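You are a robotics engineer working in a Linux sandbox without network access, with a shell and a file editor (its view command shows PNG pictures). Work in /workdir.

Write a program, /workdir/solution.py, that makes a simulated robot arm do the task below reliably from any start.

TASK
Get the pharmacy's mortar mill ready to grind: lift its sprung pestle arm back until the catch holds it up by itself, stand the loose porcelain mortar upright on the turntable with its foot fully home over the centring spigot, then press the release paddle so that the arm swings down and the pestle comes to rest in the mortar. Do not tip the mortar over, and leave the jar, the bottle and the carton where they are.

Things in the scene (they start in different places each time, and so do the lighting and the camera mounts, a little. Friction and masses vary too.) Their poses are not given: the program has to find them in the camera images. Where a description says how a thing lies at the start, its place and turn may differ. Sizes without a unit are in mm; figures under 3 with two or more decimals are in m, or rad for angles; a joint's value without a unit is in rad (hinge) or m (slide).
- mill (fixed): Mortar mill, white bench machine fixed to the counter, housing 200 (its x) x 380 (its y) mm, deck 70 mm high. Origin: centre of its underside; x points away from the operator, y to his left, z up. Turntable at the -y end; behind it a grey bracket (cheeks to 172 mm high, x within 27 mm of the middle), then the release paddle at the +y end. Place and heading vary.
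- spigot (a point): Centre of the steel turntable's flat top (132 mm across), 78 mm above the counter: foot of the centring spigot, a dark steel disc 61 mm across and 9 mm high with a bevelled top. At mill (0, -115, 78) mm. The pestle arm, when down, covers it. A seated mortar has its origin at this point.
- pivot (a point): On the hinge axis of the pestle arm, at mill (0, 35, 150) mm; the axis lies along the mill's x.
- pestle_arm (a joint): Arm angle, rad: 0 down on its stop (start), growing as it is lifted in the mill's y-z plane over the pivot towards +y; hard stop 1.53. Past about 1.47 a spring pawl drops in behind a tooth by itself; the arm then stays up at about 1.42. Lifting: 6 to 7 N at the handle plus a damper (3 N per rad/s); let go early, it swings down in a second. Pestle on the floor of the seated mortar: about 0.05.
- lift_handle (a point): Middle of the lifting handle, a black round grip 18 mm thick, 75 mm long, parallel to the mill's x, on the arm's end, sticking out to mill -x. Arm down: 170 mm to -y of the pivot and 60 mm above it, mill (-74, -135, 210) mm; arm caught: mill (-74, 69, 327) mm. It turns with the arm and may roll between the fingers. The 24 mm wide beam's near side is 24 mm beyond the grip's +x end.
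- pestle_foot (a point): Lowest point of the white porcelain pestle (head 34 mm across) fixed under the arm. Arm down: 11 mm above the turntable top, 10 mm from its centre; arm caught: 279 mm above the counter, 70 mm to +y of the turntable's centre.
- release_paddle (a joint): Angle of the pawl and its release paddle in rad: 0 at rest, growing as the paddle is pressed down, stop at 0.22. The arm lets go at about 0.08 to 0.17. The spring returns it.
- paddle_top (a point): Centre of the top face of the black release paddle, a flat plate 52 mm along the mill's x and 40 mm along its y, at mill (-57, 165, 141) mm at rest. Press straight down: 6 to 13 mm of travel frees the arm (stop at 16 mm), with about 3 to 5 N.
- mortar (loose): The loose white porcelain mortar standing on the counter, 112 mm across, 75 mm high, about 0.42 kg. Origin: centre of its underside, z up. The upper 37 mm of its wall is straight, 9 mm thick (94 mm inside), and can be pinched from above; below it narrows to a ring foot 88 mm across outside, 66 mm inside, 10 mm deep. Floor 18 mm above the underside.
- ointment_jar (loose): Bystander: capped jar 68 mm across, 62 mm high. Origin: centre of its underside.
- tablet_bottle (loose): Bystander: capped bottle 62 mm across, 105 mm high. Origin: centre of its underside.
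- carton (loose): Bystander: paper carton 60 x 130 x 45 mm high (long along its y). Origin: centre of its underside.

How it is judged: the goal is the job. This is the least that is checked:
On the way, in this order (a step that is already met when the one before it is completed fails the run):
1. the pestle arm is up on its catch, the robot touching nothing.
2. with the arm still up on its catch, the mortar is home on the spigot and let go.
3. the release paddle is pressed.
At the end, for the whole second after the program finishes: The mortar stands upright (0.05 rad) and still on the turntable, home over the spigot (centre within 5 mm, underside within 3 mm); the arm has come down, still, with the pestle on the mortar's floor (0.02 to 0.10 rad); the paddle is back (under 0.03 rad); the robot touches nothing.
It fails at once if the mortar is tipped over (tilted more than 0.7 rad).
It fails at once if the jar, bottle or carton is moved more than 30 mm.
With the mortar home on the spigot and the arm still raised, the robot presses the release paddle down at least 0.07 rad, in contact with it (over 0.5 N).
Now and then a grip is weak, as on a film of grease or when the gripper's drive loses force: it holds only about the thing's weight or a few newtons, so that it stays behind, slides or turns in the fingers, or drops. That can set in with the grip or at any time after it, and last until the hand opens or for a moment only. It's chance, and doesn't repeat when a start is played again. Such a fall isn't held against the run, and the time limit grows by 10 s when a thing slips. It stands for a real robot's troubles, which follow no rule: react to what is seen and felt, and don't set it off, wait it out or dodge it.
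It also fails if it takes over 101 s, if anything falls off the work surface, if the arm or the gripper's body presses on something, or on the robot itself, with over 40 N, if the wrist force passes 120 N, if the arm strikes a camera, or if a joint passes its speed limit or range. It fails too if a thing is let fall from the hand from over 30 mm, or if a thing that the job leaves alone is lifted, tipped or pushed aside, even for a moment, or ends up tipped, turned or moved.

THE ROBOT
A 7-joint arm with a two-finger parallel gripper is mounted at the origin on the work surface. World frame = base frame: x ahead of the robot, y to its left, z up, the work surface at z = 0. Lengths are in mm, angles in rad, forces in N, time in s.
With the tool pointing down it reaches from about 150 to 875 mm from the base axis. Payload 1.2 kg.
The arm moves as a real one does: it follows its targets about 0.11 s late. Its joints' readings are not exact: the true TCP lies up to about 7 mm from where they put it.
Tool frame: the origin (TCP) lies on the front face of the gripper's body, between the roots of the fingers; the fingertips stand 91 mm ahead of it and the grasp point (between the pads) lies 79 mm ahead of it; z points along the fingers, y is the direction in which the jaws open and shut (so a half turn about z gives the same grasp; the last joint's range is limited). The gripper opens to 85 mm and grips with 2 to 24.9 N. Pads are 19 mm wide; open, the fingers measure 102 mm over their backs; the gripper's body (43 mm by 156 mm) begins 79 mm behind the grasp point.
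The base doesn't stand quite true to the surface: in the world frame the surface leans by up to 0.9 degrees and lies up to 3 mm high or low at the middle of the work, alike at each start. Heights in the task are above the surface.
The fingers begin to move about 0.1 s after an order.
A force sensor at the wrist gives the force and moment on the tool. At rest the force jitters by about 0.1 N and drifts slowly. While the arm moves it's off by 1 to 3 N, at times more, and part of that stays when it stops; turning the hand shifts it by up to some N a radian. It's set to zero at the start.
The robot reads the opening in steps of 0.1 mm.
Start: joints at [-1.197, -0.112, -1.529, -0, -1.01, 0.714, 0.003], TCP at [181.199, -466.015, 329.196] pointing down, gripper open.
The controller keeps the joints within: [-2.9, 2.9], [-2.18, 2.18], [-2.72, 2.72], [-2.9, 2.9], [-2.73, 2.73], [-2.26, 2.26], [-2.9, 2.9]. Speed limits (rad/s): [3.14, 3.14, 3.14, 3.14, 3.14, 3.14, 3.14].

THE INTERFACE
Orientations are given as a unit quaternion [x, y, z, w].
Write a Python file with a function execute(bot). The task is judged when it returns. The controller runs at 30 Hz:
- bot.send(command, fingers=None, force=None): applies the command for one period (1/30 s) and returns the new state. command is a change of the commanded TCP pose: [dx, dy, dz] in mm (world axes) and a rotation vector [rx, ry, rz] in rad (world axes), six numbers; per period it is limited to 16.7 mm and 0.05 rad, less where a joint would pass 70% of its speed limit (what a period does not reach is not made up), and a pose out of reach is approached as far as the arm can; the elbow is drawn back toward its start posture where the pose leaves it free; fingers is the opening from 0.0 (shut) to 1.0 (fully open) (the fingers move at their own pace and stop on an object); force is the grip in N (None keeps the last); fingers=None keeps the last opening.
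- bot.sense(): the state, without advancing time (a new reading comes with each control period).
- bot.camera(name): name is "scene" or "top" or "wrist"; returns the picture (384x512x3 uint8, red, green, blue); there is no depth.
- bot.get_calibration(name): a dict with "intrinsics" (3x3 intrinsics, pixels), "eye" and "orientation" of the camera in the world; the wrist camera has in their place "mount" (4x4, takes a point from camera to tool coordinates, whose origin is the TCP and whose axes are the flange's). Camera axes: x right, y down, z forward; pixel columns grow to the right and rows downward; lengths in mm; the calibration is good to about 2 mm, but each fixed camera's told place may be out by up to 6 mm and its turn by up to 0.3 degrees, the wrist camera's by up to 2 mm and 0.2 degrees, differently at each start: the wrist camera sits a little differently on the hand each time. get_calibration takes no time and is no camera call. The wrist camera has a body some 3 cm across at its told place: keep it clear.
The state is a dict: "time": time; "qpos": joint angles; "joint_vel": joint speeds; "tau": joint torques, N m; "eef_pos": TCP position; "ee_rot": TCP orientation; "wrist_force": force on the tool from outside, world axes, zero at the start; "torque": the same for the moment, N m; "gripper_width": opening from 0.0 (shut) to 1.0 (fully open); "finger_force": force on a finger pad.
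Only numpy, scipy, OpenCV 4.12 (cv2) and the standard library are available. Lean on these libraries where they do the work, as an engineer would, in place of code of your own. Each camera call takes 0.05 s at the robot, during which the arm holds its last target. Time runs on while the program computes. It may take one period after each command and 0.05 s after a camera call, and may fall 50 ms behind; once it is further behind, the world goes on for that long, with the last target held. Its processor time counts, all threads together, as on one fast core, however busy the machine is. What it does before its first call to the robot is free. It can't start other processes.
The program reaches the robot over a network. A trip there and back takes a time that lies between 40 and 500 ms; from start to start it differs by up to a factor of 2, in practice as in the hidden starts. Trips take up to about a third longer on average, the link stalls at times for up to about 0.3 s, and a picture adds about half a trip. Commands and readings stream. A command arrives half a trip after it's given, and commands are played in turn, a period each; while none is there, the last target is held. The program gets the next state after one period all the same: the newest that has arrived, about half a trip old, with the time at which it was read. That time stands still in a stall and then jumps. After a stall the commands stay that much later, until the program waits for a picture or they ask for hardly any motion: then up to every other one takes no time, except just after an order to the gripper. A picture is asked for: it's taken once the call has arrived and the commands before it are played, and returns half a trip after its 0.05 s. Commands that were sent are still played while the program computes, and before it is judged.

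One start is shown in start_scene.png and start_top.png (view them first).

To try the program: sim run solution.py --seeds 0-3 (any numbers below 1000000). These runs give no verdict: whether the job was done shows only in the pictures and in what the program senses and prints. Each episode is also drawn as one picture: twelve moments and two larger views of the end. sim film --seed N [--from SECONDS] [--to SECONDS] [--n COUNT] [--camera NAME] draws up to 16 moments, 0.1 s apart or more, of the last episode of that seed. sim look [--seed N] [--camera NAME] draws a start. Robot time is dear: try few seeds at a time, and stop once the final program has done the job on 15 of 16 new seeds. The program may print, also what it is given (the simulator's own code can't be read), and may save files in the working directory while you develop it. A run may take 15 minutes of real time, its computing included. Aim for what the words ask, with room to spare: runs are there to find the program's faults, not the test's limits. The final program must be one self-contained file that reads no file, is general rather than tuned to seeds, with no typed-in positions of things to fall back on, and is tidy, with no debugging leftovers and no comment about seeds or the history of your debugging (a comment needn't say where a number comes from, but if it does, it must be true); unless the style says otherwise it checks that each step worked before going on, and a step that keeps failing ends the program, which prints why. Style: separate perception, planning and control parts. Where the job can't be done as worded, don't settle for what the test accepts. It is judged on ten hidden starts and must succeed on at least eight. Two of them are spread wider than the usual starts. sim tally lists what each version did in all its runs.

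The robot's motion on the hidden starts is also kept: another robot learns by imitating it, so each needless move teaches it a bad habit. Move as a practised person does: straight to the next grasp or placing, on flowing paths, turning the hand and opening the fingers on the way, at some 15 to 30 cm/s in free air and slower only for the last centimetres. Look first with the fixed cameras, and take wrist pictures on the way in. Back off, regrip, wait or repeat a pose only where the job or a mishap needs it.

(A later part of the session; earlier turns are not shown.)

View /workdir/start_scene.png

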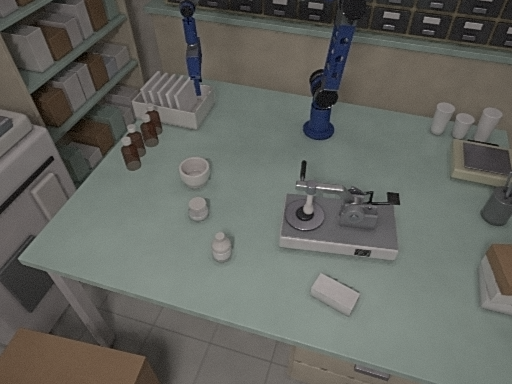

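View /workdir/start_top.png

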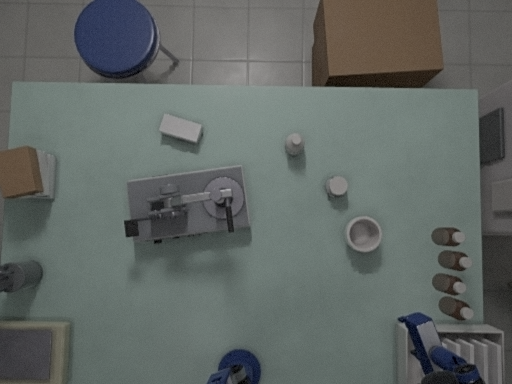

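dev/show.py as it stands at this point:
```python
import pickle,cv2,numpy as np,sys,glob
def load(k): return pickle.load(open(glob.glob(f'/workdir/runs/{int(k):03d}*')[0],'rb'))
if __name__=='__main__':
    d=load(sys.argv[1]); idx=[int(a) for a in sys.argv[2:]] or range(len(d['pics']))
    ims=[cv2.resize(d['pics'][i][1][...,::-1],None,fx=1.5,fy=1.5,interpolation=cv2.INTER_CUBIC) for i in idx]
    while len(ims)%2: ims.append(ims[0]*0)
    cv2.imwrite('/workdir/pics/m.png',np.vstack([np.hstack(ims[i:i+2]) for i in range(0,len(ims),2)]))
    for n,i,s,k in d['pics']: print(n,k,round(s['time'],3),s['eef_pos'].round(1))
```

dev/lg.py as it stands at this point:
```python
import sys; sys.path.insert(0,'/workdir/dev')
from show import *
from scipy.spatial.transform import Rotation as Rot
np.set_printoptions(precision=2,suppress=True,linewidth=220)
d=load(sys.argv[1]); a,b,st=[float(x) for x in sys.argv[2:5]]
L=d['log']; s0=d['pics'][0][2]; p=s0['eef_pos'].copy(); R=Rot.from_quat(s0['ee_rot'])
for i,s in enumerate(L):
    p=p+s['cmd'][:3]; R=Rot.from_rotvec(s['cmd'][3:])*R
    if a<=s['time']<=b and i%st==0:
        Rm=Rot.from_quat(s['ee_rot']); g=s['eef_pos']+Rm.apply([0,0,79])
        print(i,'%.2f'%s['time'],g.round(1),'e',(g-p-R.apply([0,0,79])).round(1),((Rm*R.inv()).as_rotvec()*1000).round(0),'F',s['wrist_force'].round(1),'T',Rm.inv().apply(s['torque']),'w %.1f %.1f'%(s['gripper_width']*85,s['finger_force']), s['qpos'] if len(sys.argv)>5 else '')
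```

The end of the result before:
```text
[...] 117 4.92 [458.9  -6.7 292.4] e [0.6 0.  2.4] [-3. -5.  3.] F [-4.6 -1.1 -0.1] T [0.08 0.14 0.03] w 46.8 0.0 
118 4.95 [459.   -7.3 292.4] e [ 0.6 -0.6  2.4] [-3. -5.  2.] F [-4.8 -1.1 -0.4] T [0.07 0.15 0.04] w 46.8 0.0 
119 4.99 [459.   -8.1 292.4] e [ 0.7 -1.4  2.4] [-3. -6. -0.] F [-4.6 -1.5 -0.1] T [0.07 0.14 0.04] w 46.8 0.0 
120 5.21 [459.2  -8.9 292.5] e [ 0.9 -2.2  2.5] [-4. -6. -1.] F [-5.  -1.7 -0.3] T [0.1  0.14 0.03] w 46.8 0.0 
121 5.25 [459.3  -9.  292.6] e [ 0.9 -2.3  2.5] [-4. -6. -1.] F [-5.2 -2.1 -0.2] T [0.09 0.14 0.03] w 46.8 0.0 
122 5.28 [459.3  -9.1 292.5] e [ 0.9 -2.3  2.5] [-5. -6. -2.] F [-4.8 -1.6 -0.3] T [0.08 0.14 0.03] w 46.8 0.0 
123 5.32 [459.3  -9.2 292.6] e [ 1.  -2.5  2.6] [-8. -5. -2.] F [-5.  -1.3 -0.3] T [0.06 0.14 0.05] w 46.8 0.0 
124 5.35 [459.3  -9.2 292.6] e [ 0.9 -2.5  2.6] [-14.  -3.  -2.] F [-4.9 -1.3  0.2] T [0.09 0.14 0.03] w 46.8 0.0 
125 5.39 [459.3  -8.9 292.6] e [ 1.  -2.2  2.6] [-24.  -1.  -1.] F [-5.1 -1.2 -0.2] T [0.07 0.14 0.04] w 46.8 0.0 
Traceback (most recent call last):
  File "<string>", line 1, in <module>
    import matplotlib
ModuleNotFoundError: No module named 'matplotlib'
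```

```bash
cd /workdir; python3 -c "
import sys; sys.path.insert(0,'dev')
from show import *
d=load(0)
a=d['pics'][2][1][:280,200:460,::-1]; b=d['pics'][11][1][100:380,60:320,::-1]
cv2.imwrite('pics/m.png',cv2.resize(np.hstack([a,b]),None,fx=3.6,fy=3.6,interpolation=cv2.INTER_CUBIC))"
```

View /workdir/pics/m.png

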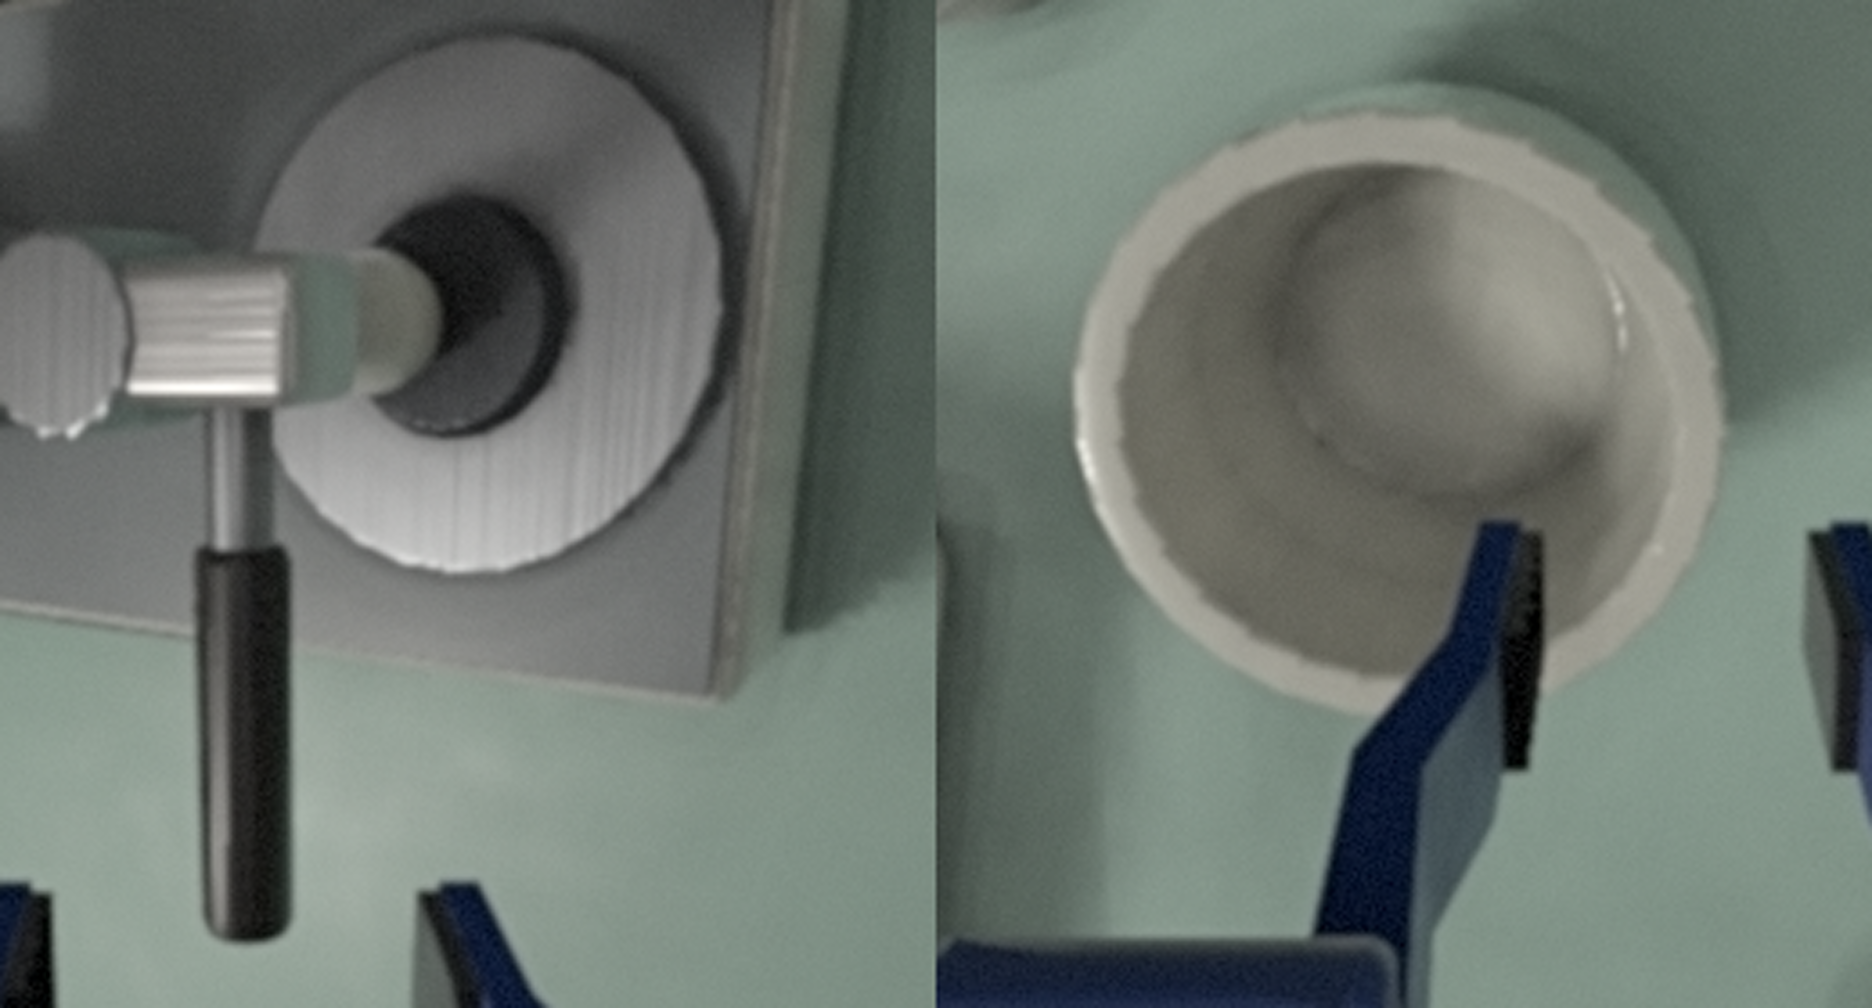

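```bash
cd /workdir; cat > dev/p_head.py <<'E'
"""Set up the mortar mill: latch the pestle arm, seat the mortar, release the arm.

Lengths are in mm, angles in rad, forces in N. The file has four parts:
perception (pictures to poses), planning (poses to hand paths), control (paths to
commands) and the job, which runs the steps and checks each of them.
"""
from collections import deque, namedtuple

import cv2
import numpy as np
from scipy.optimize import least_squares
from scipy.spatial.transform import Rotation

# The mill, in its own frame.
DECK_HALF = np.array([100.0, 190.0])
DECK_HEIGHT = 70.0
SPIGOT = np.array([0.0, -115.0, 78.0])
SPIGOT_RADIUS, SPIGOT_HEIGHT = 30.5, 9.0
TURNTABLE_RADIUS = 66.0
PIVOT = np.array([0.0, 35.0, 150.0])
HANDLE = np.array([-74.0, -135.0, 210.0])
HANDLE_RADIUS, HANDLE_HALF_LENGTH = 9.0, 37.5
PADDLE = np.array([-57.0, 165.0, 141.0])
ARM_ON_MORTAR, ARM_CAUGHT, ARM_STOP = 0.05, 1.42, 1.53

# The mortar.
RIM_HEIGHT, RIM_OUTER, RIM_INNER = 75.0, 56.0, 47.0
WALL_RADIUS = (RIM_OUTER + RIM_INNER) / 2

# The robot.
PERIOD = 1 / 30
GRASP_AHEAD, TIP_AHEAD = 79.0, 91.0
FULL_OPENING, FULL_GRIP = 85.0, 24.9
UP = np.array([0.0, 0.0, 1.0])


class StepFailed(Exception):
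    """A step cannot be completed; the message says why."""


class Frame(namedtuple("Frame", "origin rotation")):
    """A rigid pose in the world."""

    @classmethod
    def upright(cls, origin, heading=0.0):
        return cls(np.array(origin, float), Rotation.from_euler("z", heading))

    @classmethod
    def of_tool(cls, state):
        return cls(np.array(state["eef_pos"]), Rotation.from_quat(state["ee_rot"]))

    def to_world(self, points):
        return self.origin + self.rotation.apply(points)

    def to_local(self, points):
        return self.rotation.inv().apply(points - self.origin)

    def carried(self, before, after):
        """This pose after moving rigidly with a frame that went from before to after."""
        turn = after.rotation * before.rotation.inv()
        return Frame(after.origin + turn.apply(self.origin - before.origin), turn * self.rotation)

    @property
    def heading(self):
        x_axis = self.rotation.apply([1.0, 0.0, 0.0])
        return np.arctan2(x_axis[1], x_axis[0])

    @property
    def axis(self):
        return self.rotation.apply(UP)


def handle_at(arm_angle):
    """Middle of the lifting handle in the mill's frame."""
    return PIVOT + Rotation.from_euler("x", -arm_angle).apply(HANDLE - PIVOT)


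E
cat > dev/p_perc.py <<'E'
# ---------------------------------------------------------------- perception

BRIGHT, GREEN = 0, 1

# Points of an outline in the object's frame. The channel's value falls along `across`.
Edge = namedtuple("Edge", "points along across channel")
Fit = namedtuple("Fit", "frame support")


class View:
    """A picture with its camera's pose, as brightness and as greenness (blind to shadows)."""

    def __init__(self, picture, intrinsics, camera, masks_fingers=False):
        self.camera = camera
        self.focal, self.centre = np.diag(intrinsics)[:2], intrinsics[:2, 2]
        red, green, blue = cv2.split(cv2.GaussianBlur(picture.astype(np.float32), (0, 0), 0.8))
        level = (red + green + blue) / 3 + 30
        self.bright = np.log(level)
        self.green = (green - red) / level
        self.usable = np.zeros(level.shape, np.float32)
        self.usable[3:-3, 3:-3] = 1
        if masks_fingers:
            fingers = ((blue - red) / level > 0.2).astype(np.uint8)
            self.usable[cv2.dilate(fingers, np.ones((9, 25), np.uint8)) > 0] = 0

    @classmethod
    def fixed(cls, picture, calibration):
        camera = Frame(np.array(calibration["eye"]), Rotation.from_quat(calibration["orientation"]))
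        return cls(picture, np.array(calibration["intrinsics"]), camera)

    @classmethod
    def wrist(cls, picture, calibration, tool):
        mount = np.array(calibration["mount"])
        camera = Frame(tool.to_world(mount[:3, 3]), tool.rotation * Rotation.from_matrix(mount[:3, :3]))
        return cls(picture, np.array(calibration["intrinsics"]), camera, masks_fingers=True)

    def project(self, points):
        local = (points - self.camera.origin) @ self.camera.rotation.as_matrix()
        return local[..., :2] / np.maximum(local[..., 2:], 1.0) * self.focal + self.centre

    @staticmethod
    def sample(image, pixels):
        """Values of an image at a two-dimensional array of pixel positions."""
        return cv2.remap(image, pixels.astype(np.float32), None, cv2.INTER_LINEAR)

    def hide_mortar(self, mortar):
        """Ignore the part of the picture that the mortar covers."""
        rings = [circle([0, 0, z], radius, 1).points for z, radius in ((RIM_HEIGHT, 59), (38, 59), (0, 47))]
        pixels = self.project(mortar.to_world(np.vstack(rings))).astype(np.int32)
        cv2.fillConvexPoly(self.usable, cv2.convexHull(pixels), 0)

    def plan_view(self, height, cell):
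        """How unlike the green counter each cell of a level plane looks (0 to 1), and the cells' xy."""
        x, y = np.meshgrid(np.arange(0, 950, cell), np.arange(-750, 650, cell), indexing="ij")
        green = self.sample(self.green, self.project(np.dstack([x, y, np.full(x.shape, height)])))
        return np.clip(1.5 - 2 * green / np.median(green), 0, 1), np.dstack([x, y])


def circle(centre, radius, falls_outward, channel=BRIGHT, count=72):
    angle = np.linspace(0, 2 * np.pi, count, endpoint=False)
    radial = np.column_stack([np.cos(angle), np.sin(angle), np.zeros(count)])
    return Edge(centre + radius * radial, np.cross(UP, radial), falls_outward * radial, channel)


def line(start, end, across, channel, count):
    along = np.subtract(end, start) / np.linalg.norm(np.subtract(end, start))
    return Edge(np.linspace(start, end, count), np.tile(along, (count, 1)), np.tile(across, (count, 1)), channel)


def handle_edges(eye, arm_angle):
    """Outline of the black handle as seen from `eye` (in the mill's frame)."""
    middle, x_axis = handle_at(arm_angle), np.array([1.0, 0.0, 0.0])
    side = np.cross(x_axis, eye - middle)
    side /= np.linalg.norm(side)
    half = (HANDLE_HALF_LENGTH - 4) * x_axis
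    return [line(middle + s * HANDLE_RADIUS * side - half, middle + s * HANDLE_RADIUS * side + half,
                 -s * side, BRIGHT, 24) for s in (-1, 1)]


def deck_edges(eye):
    """Those edges of the deck that stand against the counter as seen from `eye`."""
    edges = []
    for k in (0, 1):
        outward, along = np.eye(3)[k], np.eye(3)[1 - k] * (DECK_HALF[1 - k] - 15)
        for sign in (-1, 1):
            if sign * eye[k] < DECK_HALF[k]:
                middle = sign * DECK_HALF[k] * outward + (DECK_HEIGHT - 2) * UP
                edges.append(line(middle - along, middle + along, -sign * outward, GREEN, 40))
    return edges


def turntable_edges():
    return [circle(SPIGOT, TURNTABLE_RADIUS, 1, count=120), circle(SPIGOT + 3 * UP, SPIGOT_RADIUS, -1, count=36)]


def rim_edges():
    return [circle(RIM_HEIGHT * UP, RIM_OUTER, -1, GREEN), circle(RIM_HEIGHT * UP, RIM_INNER, -1)]


class EdgeFitter:
    """Fits the pose of a rigid outline to the edges in one view."""

    GAIN = {BRIGHT: 1.0, GREEN: 4.0}
    WEAKEST = 0.012

    def __init__(self, view, edges):
        self.view = view
        self.points, self.along, self.across = (np.vstack([e[k] for e in edges]) for k in range(3))
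        self.channel = np.concatenate([np.full(len(e.points), e.channel) for e in edges])

    def _pixels_and_normals(self, frame):
        pixels, ahead, beside = (self.view.project(frame.to_world(self.points + step))
                                 for step in (0, self.along, self.across))
        normals = (ahead - pixels)[:, ::-1] * [1, -1]
        normals *= np.sign(np.sum(normals * (beside - pixels), axis=1))[:, None]
        return pixels, normals / (np.linalg.norm(normals, axis=1, keepdims=True) + 1e-9)

    def _contrast(self, pixels, normals, span):
        """Fall per pixel of each point's channel across the edge; pixels is (points, trials, 2)."""
        contrast = np.zeros(pixels.shape[:2], np.float32)
        for channel, image in ((BRIGHT, self.view.bright), (GREEN, self.view.green)):
            rows = self.channel == channel
            if rows.any():
                step = span * normals[rows, None]
                fall = View.sample(image, pixels[rows] - step) - View.sample(image, pixels[rows] + step)
                contrast[rows] = self.GAIN[channel] * fall / (2 * span)
        return contrast * (View.sample(self.view.usable, pixels) > 0.99)

    def search(self, frame, reach, cell=2.5):
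        """The best of a grid of shifts of `frame`, up to `reach` (x, y, z) each way."""
        axes = [np.arange(-(r // c), r // c + 1) * c for r, c in zip(reach, (cell, cell, 2 * cell))]
        shifts = np.stack(np.meshgrid(*axes), axis=-1).reshape(-1, 3)
        _, normals = self._pixels_and_normals(frame)
        pixels = self.view.project(frame.to_world(self.points)[:, None] + shifts)
        score = np.clip(self._contrast(pixels, normals, 2.5), -0.01, 0.04).sum(axis=0)
        return Frame(frame.origin + shifts[score.argmax()], frame.rotation)

    def _match(self, frame, reach):
        """Per point: the nearby edge pixel, the normal, and whether there is an edge at all."""
        pixels, normals = self._pixels_and_normals(frame)
        offsets = np.arange(-reach, reach + 0.1, 0.25)
        contrast = self._contrast(pixels[:, None] + offsets[:, None] * normals[:, None], normals, 0.75)
        best = contrast.argmax(axis=1)
        found = (contrast.max(axis=1) > self.WEAKEST) & (best > 0) & (best < len(offsets) - 1)
        return pixels + offsets[best, None] * normals, normals, found, offsets[best]

    def refine(self, start, expected, spread):
        """Robust fit from `start`, held near `expected` by `spread` (3 shifts, 3 turns)."""
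        def moved(p):
            return Frame(expected.origin + p[:3], Rotation.from_rotvec(p[3:]) * expected.rotation)

        def residuals(p):
            pixels = self.view.project(moved(p).to_world(self.points[found]))
            miss = np.sum((pixels - targets[found]) * normals[found], axis=1)
            return np.r_[np.sign(miss) * np.sqrt(np.log1p((miss / softness) ** 2)), p / spread]

        spread = np.array(spread, float)
        p = np.r_[start.origin - expected.origin, (start.rotation * expected.rotation.inv()).as_rotvec()]
        for reach, softness in ((7, 3.0), (4, 1.5), (3, 1.0)):
            targets, normals, found, _ = self._match(moved(p), reach)
            p = least_squares(residuals, p, x_scale=spread, max_nfev=6, ftol=1e-3).x
        return Fit(moved(p), self.support(moved(p)))

    def support(self, frame, reach=3.0):
        """Share of the outline's visible points that have an edge within half of `reach` pixels."""
        pixels, _, found, offsets = self._match(frame, reach)
        visible = View.sample(self.view.usable, pixels[:, None])[:, 0] > 0.99
        return np.sum(found & (np.abs(offsets) <= reach / 2)) / max(visible.sum(), 30)


def best_outline(solid, cells, distance, inside, outside):
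    """Score and place of the best match of a shape given as a map of signed distance."""
    inner, outer = (distance < 0) & (distance > -inside), (distance > 0) & (distance < outside)
    score = cv2.filter2D(solid, -1, (inner / inner.sum() - outer / outer.sum()).astype(np.float32))
    best = np.unravel_index(score.argmax(), score.shape)
    return score[best], cells[best]


def find_mill(top):
    """The mill's pose from the top camera: the deck's outline, with the black handle telling its ends apart."""
    cell = 10.0
    solid, cells = top.plan_view(DECK_HEIGHT, cell)
    x, y = np.mgrid[-25:26, -25:26] * cell
    matches = []
    for heading in np.arange(-np.pi / 2, np.pi / 2, 0.07):
        c, s = np.cos(heading), np.sin(heading)
        distance = np.maximum(np.abs(c * x + s * y) - DECK_HALF[0], np.abs(c * y - s * x) - DECK_HALF[1])
        matches.append((*best_outline(solid, cells, distance, 30, 30), heading))
    score, place, heading = max(matches, key=lambda match: match[0])
    if score < 0.5:
        raise StepFailed("the mill is not to be seen")
    rough = Frame.upright([*place, 0], heading)
    fitter = EdgeFitter(top, deck_edges(rough.to_local(top.camera.origin)))
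    mill = fitter.refine(rough, rough, (20, 20, 0.1, 1e-4, 1e-4, 0.1)).frame
    turned = Frame.upright(mill.origin, mill.heading + np.pi)
    black = np.array([[HANDLE - [20, 0, 0], HANDLE, HANDLE + [20, 0, 0], PADDLE]])
    return min((mill, turned), key=lambda m: top.sample(top.bright, top.project(m.to_world(black[0]))[None]).sum())


def find_mortar(top):
    """The pose of the mortar standing on the counter, from the top camera, or None."""
    cell = 3.0
    solid, cells = top.plan_view(RIM_HEIGHT - 8, cell)
    distance = np.hypot(*np.mgrid[-26:27, -26:27] * cell) - RIM_OUTER - 1
    score, place = best_outline(solid, cells, distance, 18, 16)
    return Frame.upright([*place, 0]) if score > 0.6 else None


def measure_mill(view, mill):
    """The mill's pose from a wrist picture of the handle and turntable, arm down."""
    eye = mill.to_local(view.camera.origin)
    fitter = EdgeFitter(view, handle_edges(eye, 0.0) + turntable_edges() + deck_edges(eye))
    return fitter.refine(fitter.search(mill, (20, 20, 10)), mill, (15, 15, 8, 0.01, 0.01, 0.03))


def measure_turntable(view, mill):
    """The mill's pose from a wrist picture of what the held mortar leaves visible of the turntable."""
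    fitter = EdgeFitter(view, turntable_edges() + deck_edges(mill.to_local(view.camera.origin)))
    return fitter.refine(fitter.search(mill, (10, 10, 0), cell=1.5), mill, (6, 6, 2, 0.004, 0.004, 0.01))


def measure_mortar(view, mortar, reach, tilt):
    """The mortar's pose from a wrist picture of its rim; `tilt` is how far it may be expected to lean."""
    fitter = EdgeFitter(view, rim_edges())
    return fitter.refine(fitter.search(mortar, reach), mortar, (20, 20, 10, tilt, tilt, 1e-3))


E
cat > dev/ov.py <<'E'
import sys,time; sys.path.insert(0,'/workdir/dev')
from show import load
exec(open('/workdir/dev/p_head.py').read()+open('/workdir/dev/p_perc.py').read())
np.set_printoptions(precision=3,suppress=True,linewidth=200)
def view(d,i):
    n,img,s,k=d['pics'][i]
    return View.wrist(img,d['cal'][n],Frame.of_tool(s)) if n=='wrist' else View.fixed(img,d['cal'][n])
def draw(d,i,items,Z=2):
    v=view(d,i); im=cv2.resize(d['pics'][i][1][...,::-1],None,fx=Z,fy=Z,interpolation=cv2.INTER_CUBIC)
    for fr,edges in items:
        for e in edges:
            for p in v.project(fr.to_world(e.points)):
                if abs(p).max()<2000: cv2.circle(im,tuple(np.round((p+.5)*Z-.5).astype(int).tolist()),1,(0,0,255) if e.channel==0 else (255,0,255),-1)
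    return im
def sheet(ims,n=2):
    ims=list(ims)
    while len(ims)%n: ims.append(ims[0]*0)
    cv2.imwrite('/workdir/pics/m.png',np.vstack([np.hstack(ims[i:i+n]) for i in range(0,len(ims),n)]))
def P(f): return '%s %s'%(f.origin.round(1),f.rotation.as_rotvec())
E
cat > dev/o1.py <<'E'
from ov import *
d=load(0); t=time.process_time(); top=view(d,0); mill=find_mill(top); mo=find_mortar(top); print(time.process_time()-t,P(mill),P(mo))
ims=[draw(d,0,[(mill,deck_edges(mill.to_local(top.camera.origin))+turntable_edges()),(mo,rim_edges())])]
for i in (1,2,3,4,5,6,8,9):
    t=time.process_time();v=view(d,i); f=measure_mill(v,mill); print(i,round(time.process_time()-t,3),P(f.frame),f.support,f.frame.to_world(HANDLE).round(1),f.frame.to_world(SPIGOT).round(1))
    eye=f.frame.to_local(v.camera.origin)
    if i in(2,4): ims.append(draw(d,i,[(f.frame,handle_edges(eye,0)+turntable_edges()+deck_edges(eye))]))
for i in (10,11):
  for tilt in (.01,.1):
    t=time.process_time();v=view(d,i); f=measure_mortar(v,mo,(20,20,10),tilt); print(i,round(time.process_time()-t,3),P(f.frame),f.support)
ims.append(draw(d,i,[(f.frame,rim_edges())]))
sheet(ims)
E
cd dev; OMP_NUM_THREADS=1 python3 o1.py
```

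View /workdir/pics/m.png

```text
0.11585057599999993 [565.8 105.7   0. ] [-0.    -0.    -0.243] [ 666. -219.    0.] [0. 0. 0.]
1 0.093 [568.7 102.2  -4.1] [-0.013 -0.007 -0.242] 0.7755102040816326 [463.4  -8.3 206.9] [540.7  -8.4  75.3]
2 0.064 [566.9 102.7  -5.1] [-0.015 -0.006 -0.241] 0.7885906040268457 [462.   -7.3 206.2] [539.1  -7.7  74.5]
3 0.079 [567.6  99.5  -5.2] [-0.006 -0.013 -0.246] 0.7769784172661871 [460.3 -11.8 204.3] [538.6 -11.4  73.3]
4 0.076 [567.6 106.   -4.2] [ 0.001 -0.017 -0.24 ] 0.851985559566787 [460.2  -7.3 204.1] [539.   -5.6  73.5]
5 0.072 [565.4 103.9  -3. ] [ 0.041  0.    -0.251] 0.7653061224489796 [459.2 -16.8 201.8] [536.5 -10.5  70.3]
6 0.078 [565.2 107.6  -5.7] [ 0.043  0.001 -0.248] 0.7533783783783784 [459.4 -14.  198.7] [536.6  -7.1  67.3]
8 0.077 [575.  131.8  -6.3] [-0.005  0.002 -0.241] 0.7121212121212122 [471.5  19.4 204.5] [547.8  20.5  72.4]
9 0.07 [573.3 129.8  -7.2] [-0.005  0.001 -0.245] 0.6818181818181818 [469.1  17.8 203.5] [545.5  18.6  71.4]
10 0.035 [ 665.  -223.4    1.2] [-0.    -0.008 -0.   ] 0.9615384615384616
10 0.03 [ 665.5 -223.2    1.4] [ 0.003 -0.015  0.   ] 0.9615384615384616
11 0.028 [ 663.  -222.4    0.8] [ 0.002 -0.005  0.   ] 0.968503937007874
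11 0.03 [ 663.5 -222.1    0.8] [ 0.006 -0.011  0.   ] 0.968503937007874
```

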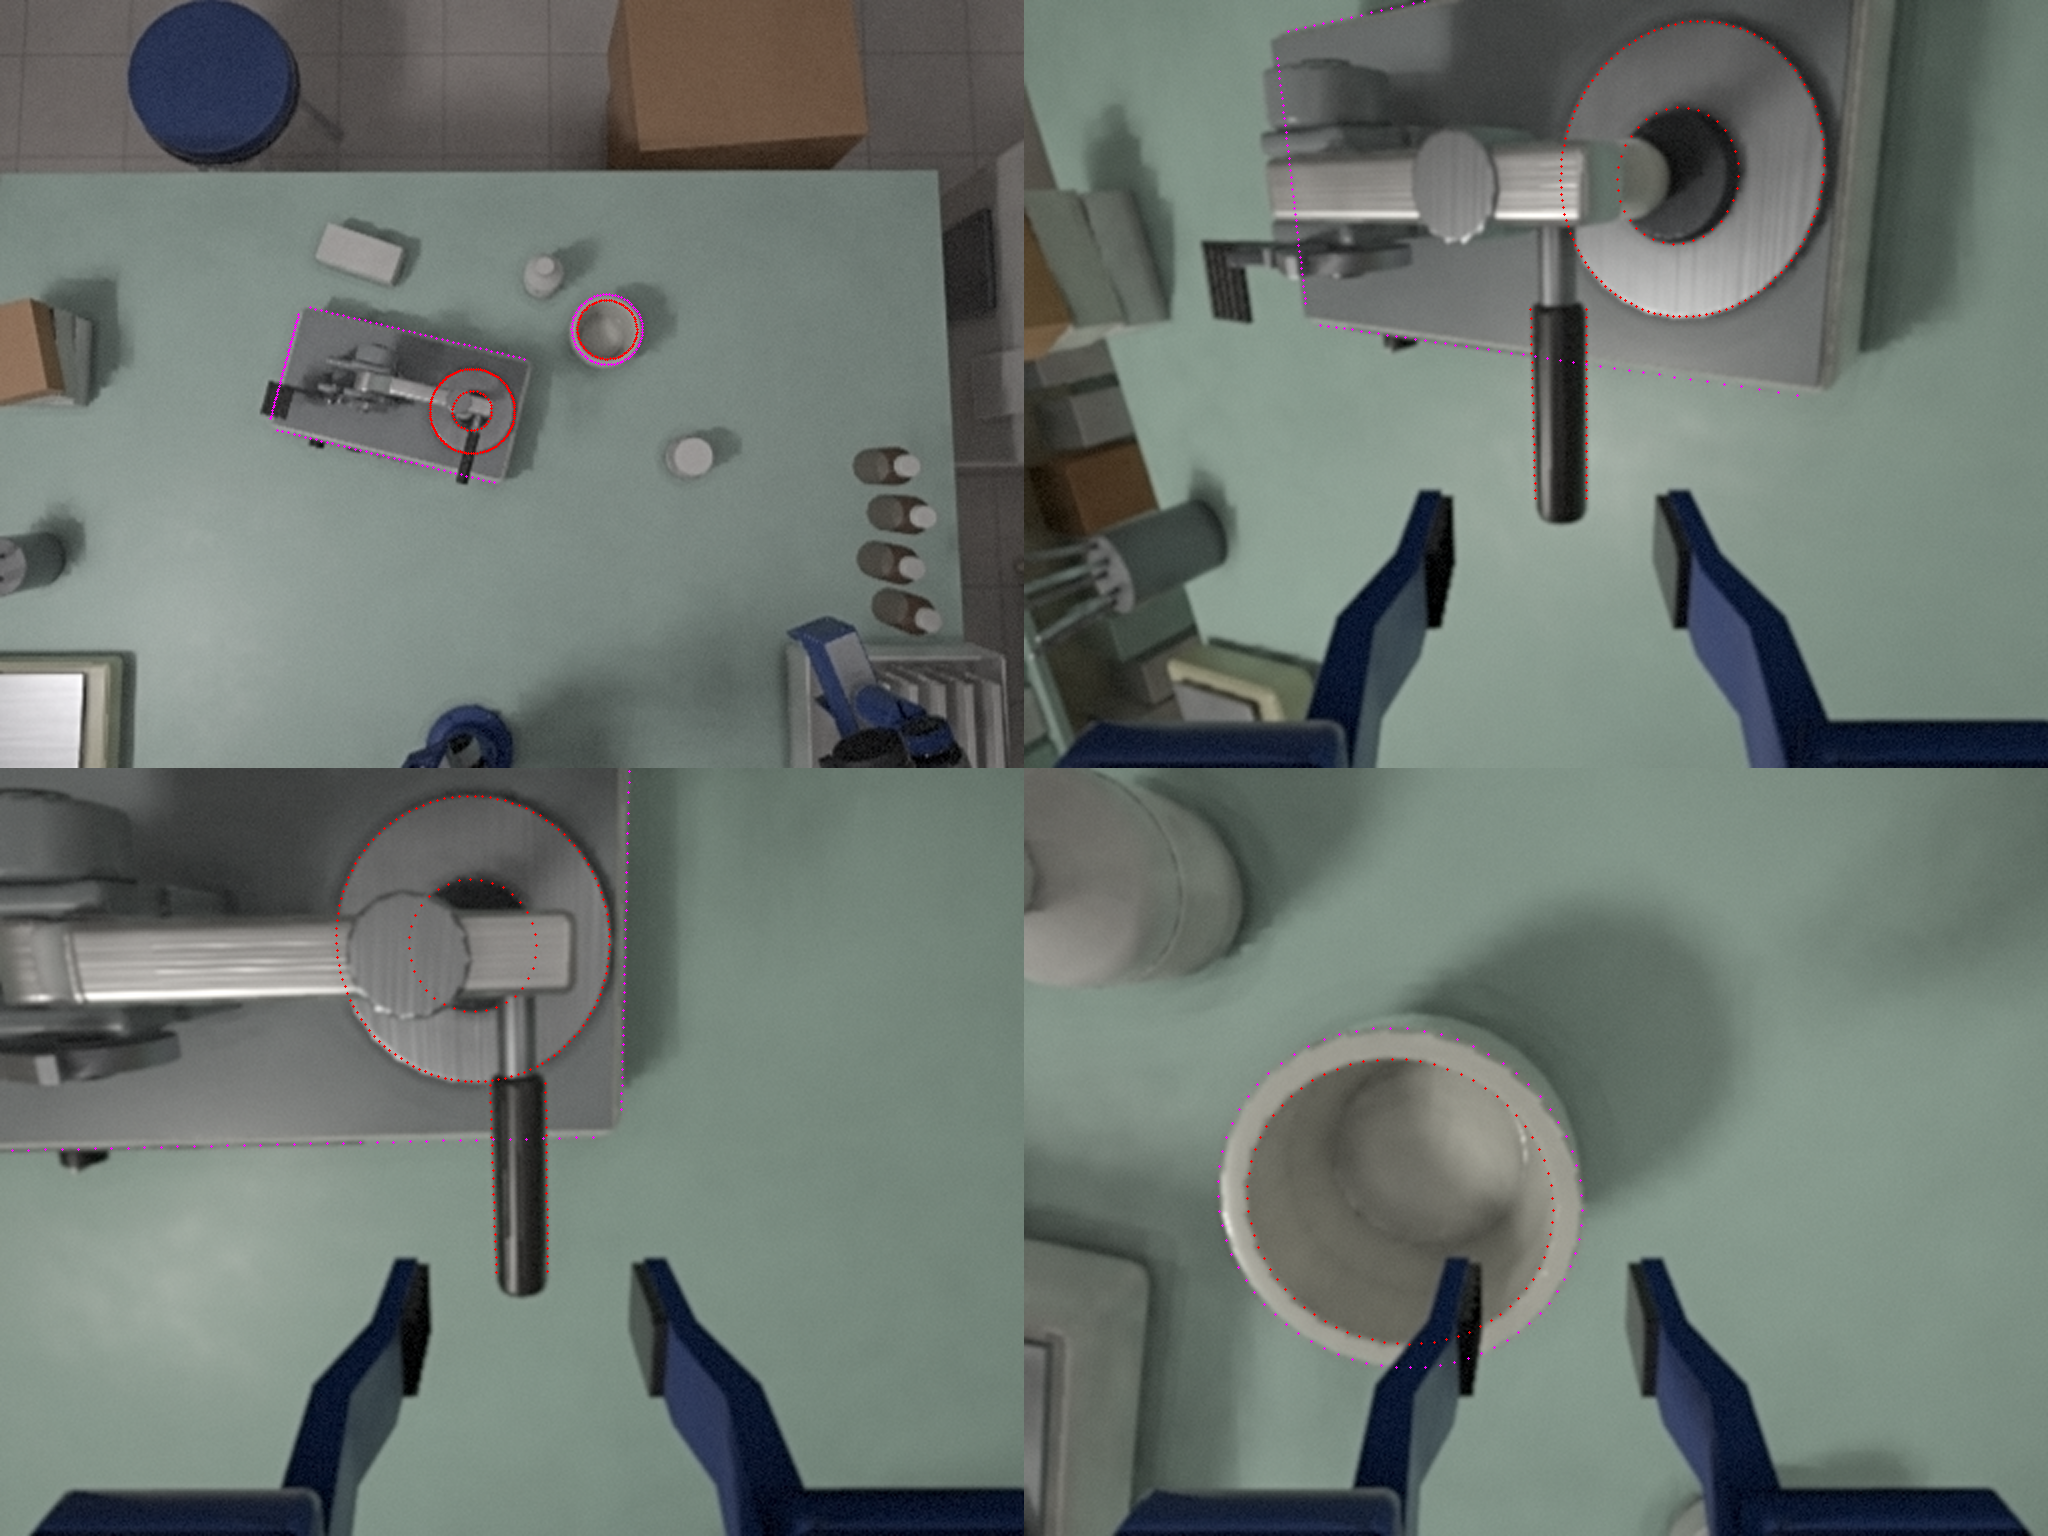

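```bash
cd /workdir; cat >> dev/p_perc.py <<'E'
def measure_arm_angle(top, mill):
    """The pestle arm's angle from where the black handle shows in the top camera, or None if it is hidden."""
    angles = np.arange(0, ARM_STOP, 0.02)
    across = np.array([[-17.0], [-4.0], [4.0], [17.0]]) * [0, 1, 0]
    along = np.linspace(-30, 30, 9)[:, None, None] * [1, 0, 0]
    darkness = []
    for angle in angles:
        points = mill.to_world((handle_at(angle) + along + across).reshape(-1, 3))
        level = top.sample(top.bright, top.project(points).reshape(-1, 4, 2))
        darkness.append(np.median(level[:, [0, 3]].min(axis=1) - level[:, 1:3].mean(axis=1)))
    return angles[np.argmax(darkness)] if max(darkness) > 0.12 else None


def find_clutter(top, mortar):
    """The xy of all that stands on the counter near the mortar."""
    solid, cells = top.plan_view(RIM_HEIGHT - 10, 4.0)
    distance = np.linalg.norm(cells - mortar.origin[:2], axis=2)
    return cells[(solid > 0.5) & (distance > RIM_OUTER + 11) & (distance < 200)]


E
cat > dev/p_plan.py <<'E'
# ------------------------------------------------------------------ planning
# A hand pose is (x, y, z, lean, pitch, yaw): the grasp point, and turns about the world's x, y
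# and z from pointing straight down with the jaws along y and the camera on the +x side.
# A route is a list of (hand pose, speed on the way to it).

POINTING_DOWN = Rotation.from_matrix(np.diag([-1.0, 1.0, -1.0]))
FAST, CARRY, NEAR, CREEP = 260.0, 190.0, 110.0, 25.0
TURN_SPEED = 1.1
LEAN_ARM_DOWN, LEAN_ARM_UP = 0.65, -0.45
PINCH_DEPTH = 18.0
SEAT_YAW = -0.2
CARRY_HEIGHT = 122.0


def tool_frame(pose):
    rotation = Rotation.from_euler("xyz", pose[3:]) * POINTING_DOWN
    return Frame(pose[:3] - rotation.apply(GRASP_AHEAD * UP), rotation)


def hand_pose(tool):
    return np.r_[tool.to_world(GRASP_AHEAD * UP), (tool.rotation * POINTING_DOWN.inv()).as_euler("xyz")]


def pose_in(frame, point, lean=0.0, yaw=0.0):
    """The hand pose for a grasp point, lean and yaw given in an object's frame."""
    turn = frame.rotation * Rotation.from_euler("xz", [lean, yaw])
    return np.r_[frame.to_world(point), turn.as_euler("xyz")]


def shifted(pose, offset):
    return np.r_[pose[:3] + offset, pose[3:]]


def backed(pose, distance):
    """The pose drawn back along the fingers."""
    return shifted(pose, -distance * tool_frame(pose).axis)


def trajectory(start, route, blend=0.45):
    """One hand pose per period along a route, with corners, start and stop smoothed over `blend` seconds."""
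    poses, times = [start], [0.0]
    for pose, speed in route:
        step = pose - poses[-1]
        duration = max(np.linalg.norm(step[:3]) / speed, np.linalg.norm(step[3:]) / TURN_SPEED, 1e-3)
        poses.append(pose)
        times.append(times[-1] + duration)
    kernel = np.hanning(round(blend / PERIOD) + 2)[1:-1]
    ticks = np.arange(2 - len(kernel), times[-1] / PERIOD + len(kernel)) * PERIOD
    return np.column_stack([np.convolve(np.interp(ticks, times, column), kernel / kernel.sum(), "valid")
                            for column in np.transpose(poses)])


def handle_pose(mill, arm_angle):
    """The hand on the handle. It leans with the arm, so that the handle hardly rolls on the pads."""
    lean = LEAN_ARM_DOWN + (LEAN_ARM_UP - LEAN_ARM_DOWN) * arm_angle / ARM_STOP
    return backed(pose_in(mill, handle_at(arm_angle), lean), -3.0)


def arc_route(mill, start, end, speed):
    return [(handle_pose(mill, angle), speed) for angle in np.linspace(start, end, 25)[1:]]


def leave_handle_route(mill):
    """Off the caught handle and over it, towards the turntable's end of the mill."""
    above = handle_at(ARM_CAUGHT) + [0, -45, 48]
    return [(backed(handle_pose(mill, ARM_CAUGHT), 45), NEAR), (pose_in(mill, above, lean=-0.2), FAST)]


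def pinch_pose(mortar, yaw):
    """The hand astride the mortar's wall, with the bowl on the tool's +y side."""
    point = [WALL_RADIUS * np.sin(yaw), -WALL_RADIUS * np.cos(yaw), RIM_HEIGHT - PINCH_DEPTH]
    return pose_in(mortar, point, yaw=yaw)


def choose_pinch_yaw(mortar, clutter, preferred):
    """The yaw nearest to `preferred` that leaves the outer finger room."""
    def cost(yaw):
        outward = np.array([np.sin(yaw), -np.cos(yaw)])
        finger = mortar.origin[:2] + np.array([[72.0], [92.0]]) * outward
        room = np.linalg.norm(clutter[:, None] - finger, axis=2).min(initial=np.inf)
        return abs(yaw - preferred) + 0.2 * max(0.0, 35 - room)

    return min(preferred + np.linspace(-1.8, 1.8, 37), key=cost)


def seated_mortar(mill, height=0.0):
    return Frame(mill.to_world(SPIGOT + height * UP), mill.rotation)


def carry_route(start, mortar, end):
    """Straight up out of the clutter, then across to `end`."""
    top = max(start[2] - mortar.origin[2] + CARRY_HEIGHT, start[2] + 20)
    lifted = shifted(start, (top - start[2]) * UP)
    across = shifted(end, (top - end[2]) * UP)
    return [(shifted(start, 8 * UP), NEAR / 2), (lifted, CARRY), (0.15 * lifted + 0.85 * across, CARRY), (end, NEAR)]


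def seating_pose(tool, mortar, mill):
    """The hand pose that stands the mortar, as it is now held, level on the spigot."""
    tilt = np.cross(mortar.axis, mill.axis)
    levelled = Frame(mill.to_world(SPIGOT), Rotation.from_rotvec(tilt) * mortar.rotation)
    return hand_pose(tool.carried(mortar, levelled))


def paddle_pose(mill, height):
    """Fingertips `height` above the paddle, the hand turned so that its body clears the raised arm."""
    return pose_in(mill, PADDLE + (height + TIP_AHEAD - GRASP_AHEAD) * UP, yaw=1.35)


def paddle_route(mill):
    """From above the mortar round the operator's side of the raised handle to the paddle."""
    return [(pose_in(mill, [-175, -70, 215], yaw=0.15), FAST), (pose_in(mill, [-185, 50, 215], yaw=0.6), FAST),
            (pose_in(mill, [-150, 160, 205], yaw=1.15), FAST), (paddle_pose(mill, 35), FAST)]


E
cat > dev/p_ctrl.py <<'E'
# ------------------------------------------------------------------- control

class Robot:
    """Streams hand poses to the arm, works the gripper and takes pictures."""

    def __init__(self, bot):
        self.bot = bot
        self.state = bot.sense()
        self.target = self.pose
        self.trim = np.zeros(6)
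        self.sent = tool_frame(self.target)
        self.forces = deque([np.array(self.state["wrist_force"])], maxlen=12)
        self.opening, self.grip = FULL_OPENING, FULL_GRIP

    @property
    def tool(self):
        return Frame.of_tool(self.state)

    @property
    def pose(self):
        return hand_pose(self.tool)

    @property
    def width(self):
        return self.state["gripper_width"] * FULL_OPENING

    def force(self, periods=3):
        return np.mean(list(self.forces)[-periods:], axis=0)

    def step(self, target):
        goal = tool_frame(target + self.trim)
        turn = (goal.rotation * self.sent.rotation.inv()).as_rotvec()
        self.state = self.bot.send(np.r_[goal.origin - self.sent.origin, turn], self.opening / FULL_OPENING, self.grip)
        self.target, self.sent = target, goal
        self.forces.append(np.array(self.state["wrist_force"]))

    def hold(self, seconds):
        for _ in range(round(seconds / PERIOD)):
            self.step(self.target)

    def move(self, route, until=None, blend=0.45, track=None):
        """Follow a route; brake and return True as soon as `until()` holds.

        `track` is the (point, direction) of a line onto which the arm's readings are steered meanwhile.
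        """
        for pose in trajectory(self.target, route, blend):
            velocity = pose - self.target
            if track is not None:
                self._steer(pose, track)
            self.step(pose)
            if until is not None and until():
                if np.linalg.norm(velocity[:3]) > 2 * CREEP * PERIOD:
                    for share in (0.6, 0.25):
                        self.step(self.target + share * velocity)
                return True
        return False

    def _steer(self, pose, direction):
        """Trim away the arm's error across a straight run, where its lag does not show."""
        error = pose[:3] - self.pose[:3]
        error -= (error @ direction) * direction
        if self._on_line(pose, direction):
            self.trim[:3] += 1.5 * PERIOD * np.clip(error, -3, 3)

    def _on_line(self, pose, direction):
        return False

    def settle(self):
        """Wait until the arm has caught up with its target."""
        self.hold(0.13)

    def close(self):
        """Shut the fingers and return the width at which they stop."""
        self.opening = 0.0
        widths = deque(maxlen=3)
        for _ in range(round(1.5 / PERIOD)):
            self.step(self.target)
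            widths.append(self.width)
            if self.state["finger_force"] > 0.7 * self.grip and np.ptp(widths) < 0.5 or self.width < 1:
                break
        return self.width

    def open(self, opening):
        """Open the fingers and wait until they are clear of what they held."""
        clear = min(self.width + 5, opening - 1)
        self.opening = opening
        for _ in range(round(1.0 / PERIOD)):
            self.step(self.target)
            if self.width > clear:
                break

    def look_top(self):
        picture = self.bot.camera("top")
        self.state = self.bot.sense()
        return View.fixed(picture, self.bot.get_calibration("top"))

    def look_wrist(self):
        """A wrist picture at rest. The arm's standing error in height and tilt is trimmed away on the occasion."""
        self.settle()
        picture = self.bot.camera("wrist")
        self.state = self.bot.sense()
        error = (self.target - self.pose) * [0, 0, 1, 1, 1, 0]
        self.trim += error
        self.target = self.target - error
        return View.wrist(picture, self.bot.get_calibration("wrist"), self.tool)


E
cat > dev/p_job.py <<'E'
def execute(bot):
    r=Robot(bot); T=lambda *a: print('%.2f'%r.state['time'],*a)
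    P=lambda f:'%s %s'%(f.origin.round(1),f.rotation.as_rotvec().round(3))
    top=r.look_top(); mill_top=mill=find_mill(top); mortar=find_mortar(top); clutter=find_clutter(top,mortar)
    T(P(mill),P(mortar),measure_arm_angle(top,mill))
    r.opening=50
    g=handle_pose(mill,0)
    r.move([(backed(g,110),FAST),(backed(g,65),NEAR*1.5)])
    f=measure_mill(r.look_wrist(),mill); mill=f.frame; T(P(mill),f.support)
    g=handle_pose(mill,0)
    r.move([(backed(g,30),NEAR),(g,NEAR)]); T('close',r.close())
    r.move(arc_route(mill,0,1.40,180)+arc_route(mill,1.40,1.44,40),until=lambda:r.width<10)
    f0=r.force(); T('arc',f0,r.width)
    tan=mill.rotation.apply([0,1,0])
    hit=r.move(arc_route(mill,1.44,1.60,CREEP),until=lambda:(f0-r.force(2))@tan>6,blend=.2); T('stop',hit,r.force(),mill.to_local(r.pose[:3]))
    r.move([(handle_pose(mill,1.42),60)],blend=.3); T('back',r.force())
    r.open(40)
    yaw=choose_pinch_yaw(mortar,clutter,mill.heading+SEAT_YAW); g=pinch_pose(mortar,yaw); r.opening=36
    r.move(leave_handle_route(mill)+[(backed(g,115),FAST),(backed(g,75),NEAR*1.5)])
    T('angle',measure_arm_angle(r.look_top(),mill_top))
    f=measure_mortar(r.look_wrist(),mortar,(20,20,10),0.01); mortar=f.frame; T(yaw,P(mortar),f.support)
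    g=pinch_pose(mortar,yaw)
    r.move([(backed(g,45),NEAR),(g,NEAR)]); T('close',r.close())
    t0=r.tool
    end=pinch_pose(seated_mortar(mill,25),SEAT_YAW)
    r.move(carry_route(r.target,mortar,end))
    v=r.look_wrist(); ex=mortar.carried(t0,r.tool); f=measure_mortar(v,ex,(8,8,10),0.15); held=f.frame; T('held',P(ex),P(held),f.support,r.width)
    v.hide_mortar(held); f=measure_turntable(v,mill); T(P(f.frame),f.support,mill.to_world(SPIGOT),f.frame.to_world(SPIGOT)); mill=f.frame
    g=seating_pose(r.tool,held,mill); f0=r.force(); T(g-r.pose)
    hit=r.move([(shifted(g,13*UP),50),(shifted(g,-6*UP),CREEP)],until=lambda:(r.force(2)-f0)[2]>6,blend=.3); T('seat',hit,r.pose-g)
    r.hold(.3); T(r.force()-f0,r.pose-g); r.look_wrist()
    r.open(36)
    r.move([(shifted(g,55*UP),NEAR)])
    v=r.look_wrist(); f=measure_mortar(v,seated_mortar(mill),(10,10,10),.1); T('seated',P(f.frame),f.support,mill.to_local(f.frame.origin)-SPIGOT)
    r.opening=0
    r.move(paddle_route(mill)+[(paddle_pose(mill,8),NEAR)]); f0=r.force()
    hit=r.move([(paddle_pose(mill,-22),CREEP)],until=lambda:(r.force(2)-f0)[2]>8,blend=.2); T('paddle',hit,mill.to_local(r.pose[:3])-PADDLE)
    r.hold(.2)
    r.move([(paddle_pose(mill,50),NEAR)]); r.hold(.4)
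    T('angle',measure_arm_angle(r.look_top(),mill_top))
E
cat > dev/mk.sh <<'E'
cd /workdir
cat dev/p_head.py dev/p_perc.py dev/p_plan.py dev/p_ctrl.py dev/p_job.py > solution.py
cat solution.py dev/rec.py > dev/t.py
cat >> dev/t.py <<'F'
_execute=execute
def execute(bot):
    b=Rec(bot)
    try: _execute(b)
    finally: b.save()
F
E
bash dev/mk.sh; sim run dev/t.py --seeds 0
```

```text
seed 0: stopped at 23.37 s: joint 7 passed its speed limit (23.37 s, 0.17 s of it while the program computed)
  peaks (forces smoothed over 0.04 s; joint_speed as a share of its limit): {'wrist_N': 33.9, 'joint_speed': 1.23}
  printed:
    0.16 [565.8 105.7   0. ] [-0.    -0.    -0.243] [ 666. -219.    0.] [0. 0. 0.] 0.02
    3.17 [567.2 101.2  -4.6] [-0.013 -0.004 -0.245] 0.7593220338983051
    4.92 close 17.6147482864571
    6.92 arc [-6.72152539 -8.29406237 15.57609935] 17.6147482864571
    8.26 stop False [-6.11786524 -5.73270515 15.99339248] [-74.5351661   84.95898149 325.42441752]
    9.09 back [-4.84539883 -1.17795369  9.12214159]
    12.81 angle 1.44
    13.16 -0.44507040542821275 [ 662.9 -221.3    0.9] [ 0.006 -0.001  0.   ] 0.9689922480620154
    14.84 close 8.944989364216497
    17.88 held [538.6  -9.8  99.6] [-0.013 -0.002  0.   ] [538.6 -10.4 100.4] [-0.01  -0.012 -0.   ] 0.7023809523809523 8.944989364216497
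    17.88 [565.5 102.8  -4.1] [-0.016 -0.007 -0.244] 0.9895833333333334 [539.06558157  -9.35828395  74.75015782] [537.30150033  -7.42358825  75.62523467]
    17.88 [-8.75773385e-01  3.36569444e+00 -2.42953657e+01 -9.21316126e-03
      3.37083458e-03 -9.94923867e-05]
    18.98 seat True [ 1.65236781e+00 -1.40424592e+00  1.92800439e+00  1.04943217e-03
     -2.19348023e-03  7.29738722e-03]
    19.27 [-3.07994715 -1.18122303 15.97083498] [ 2.36971834e+00 -1.54304116e+00  6.03021754e-01  1.73080613e-03
     -4.58073868e-03  5.14525189e-03]
    21.20 seated [538.5  -6.3  77.9] [ 0.021  0.01  -0.244] 0.7727272727272727 [0.90777971 1.37430254 2.29876651]
    saved 001_3915
seed 0 drawn, picture: /workdir/pics/film_4_0.png
1 run
```

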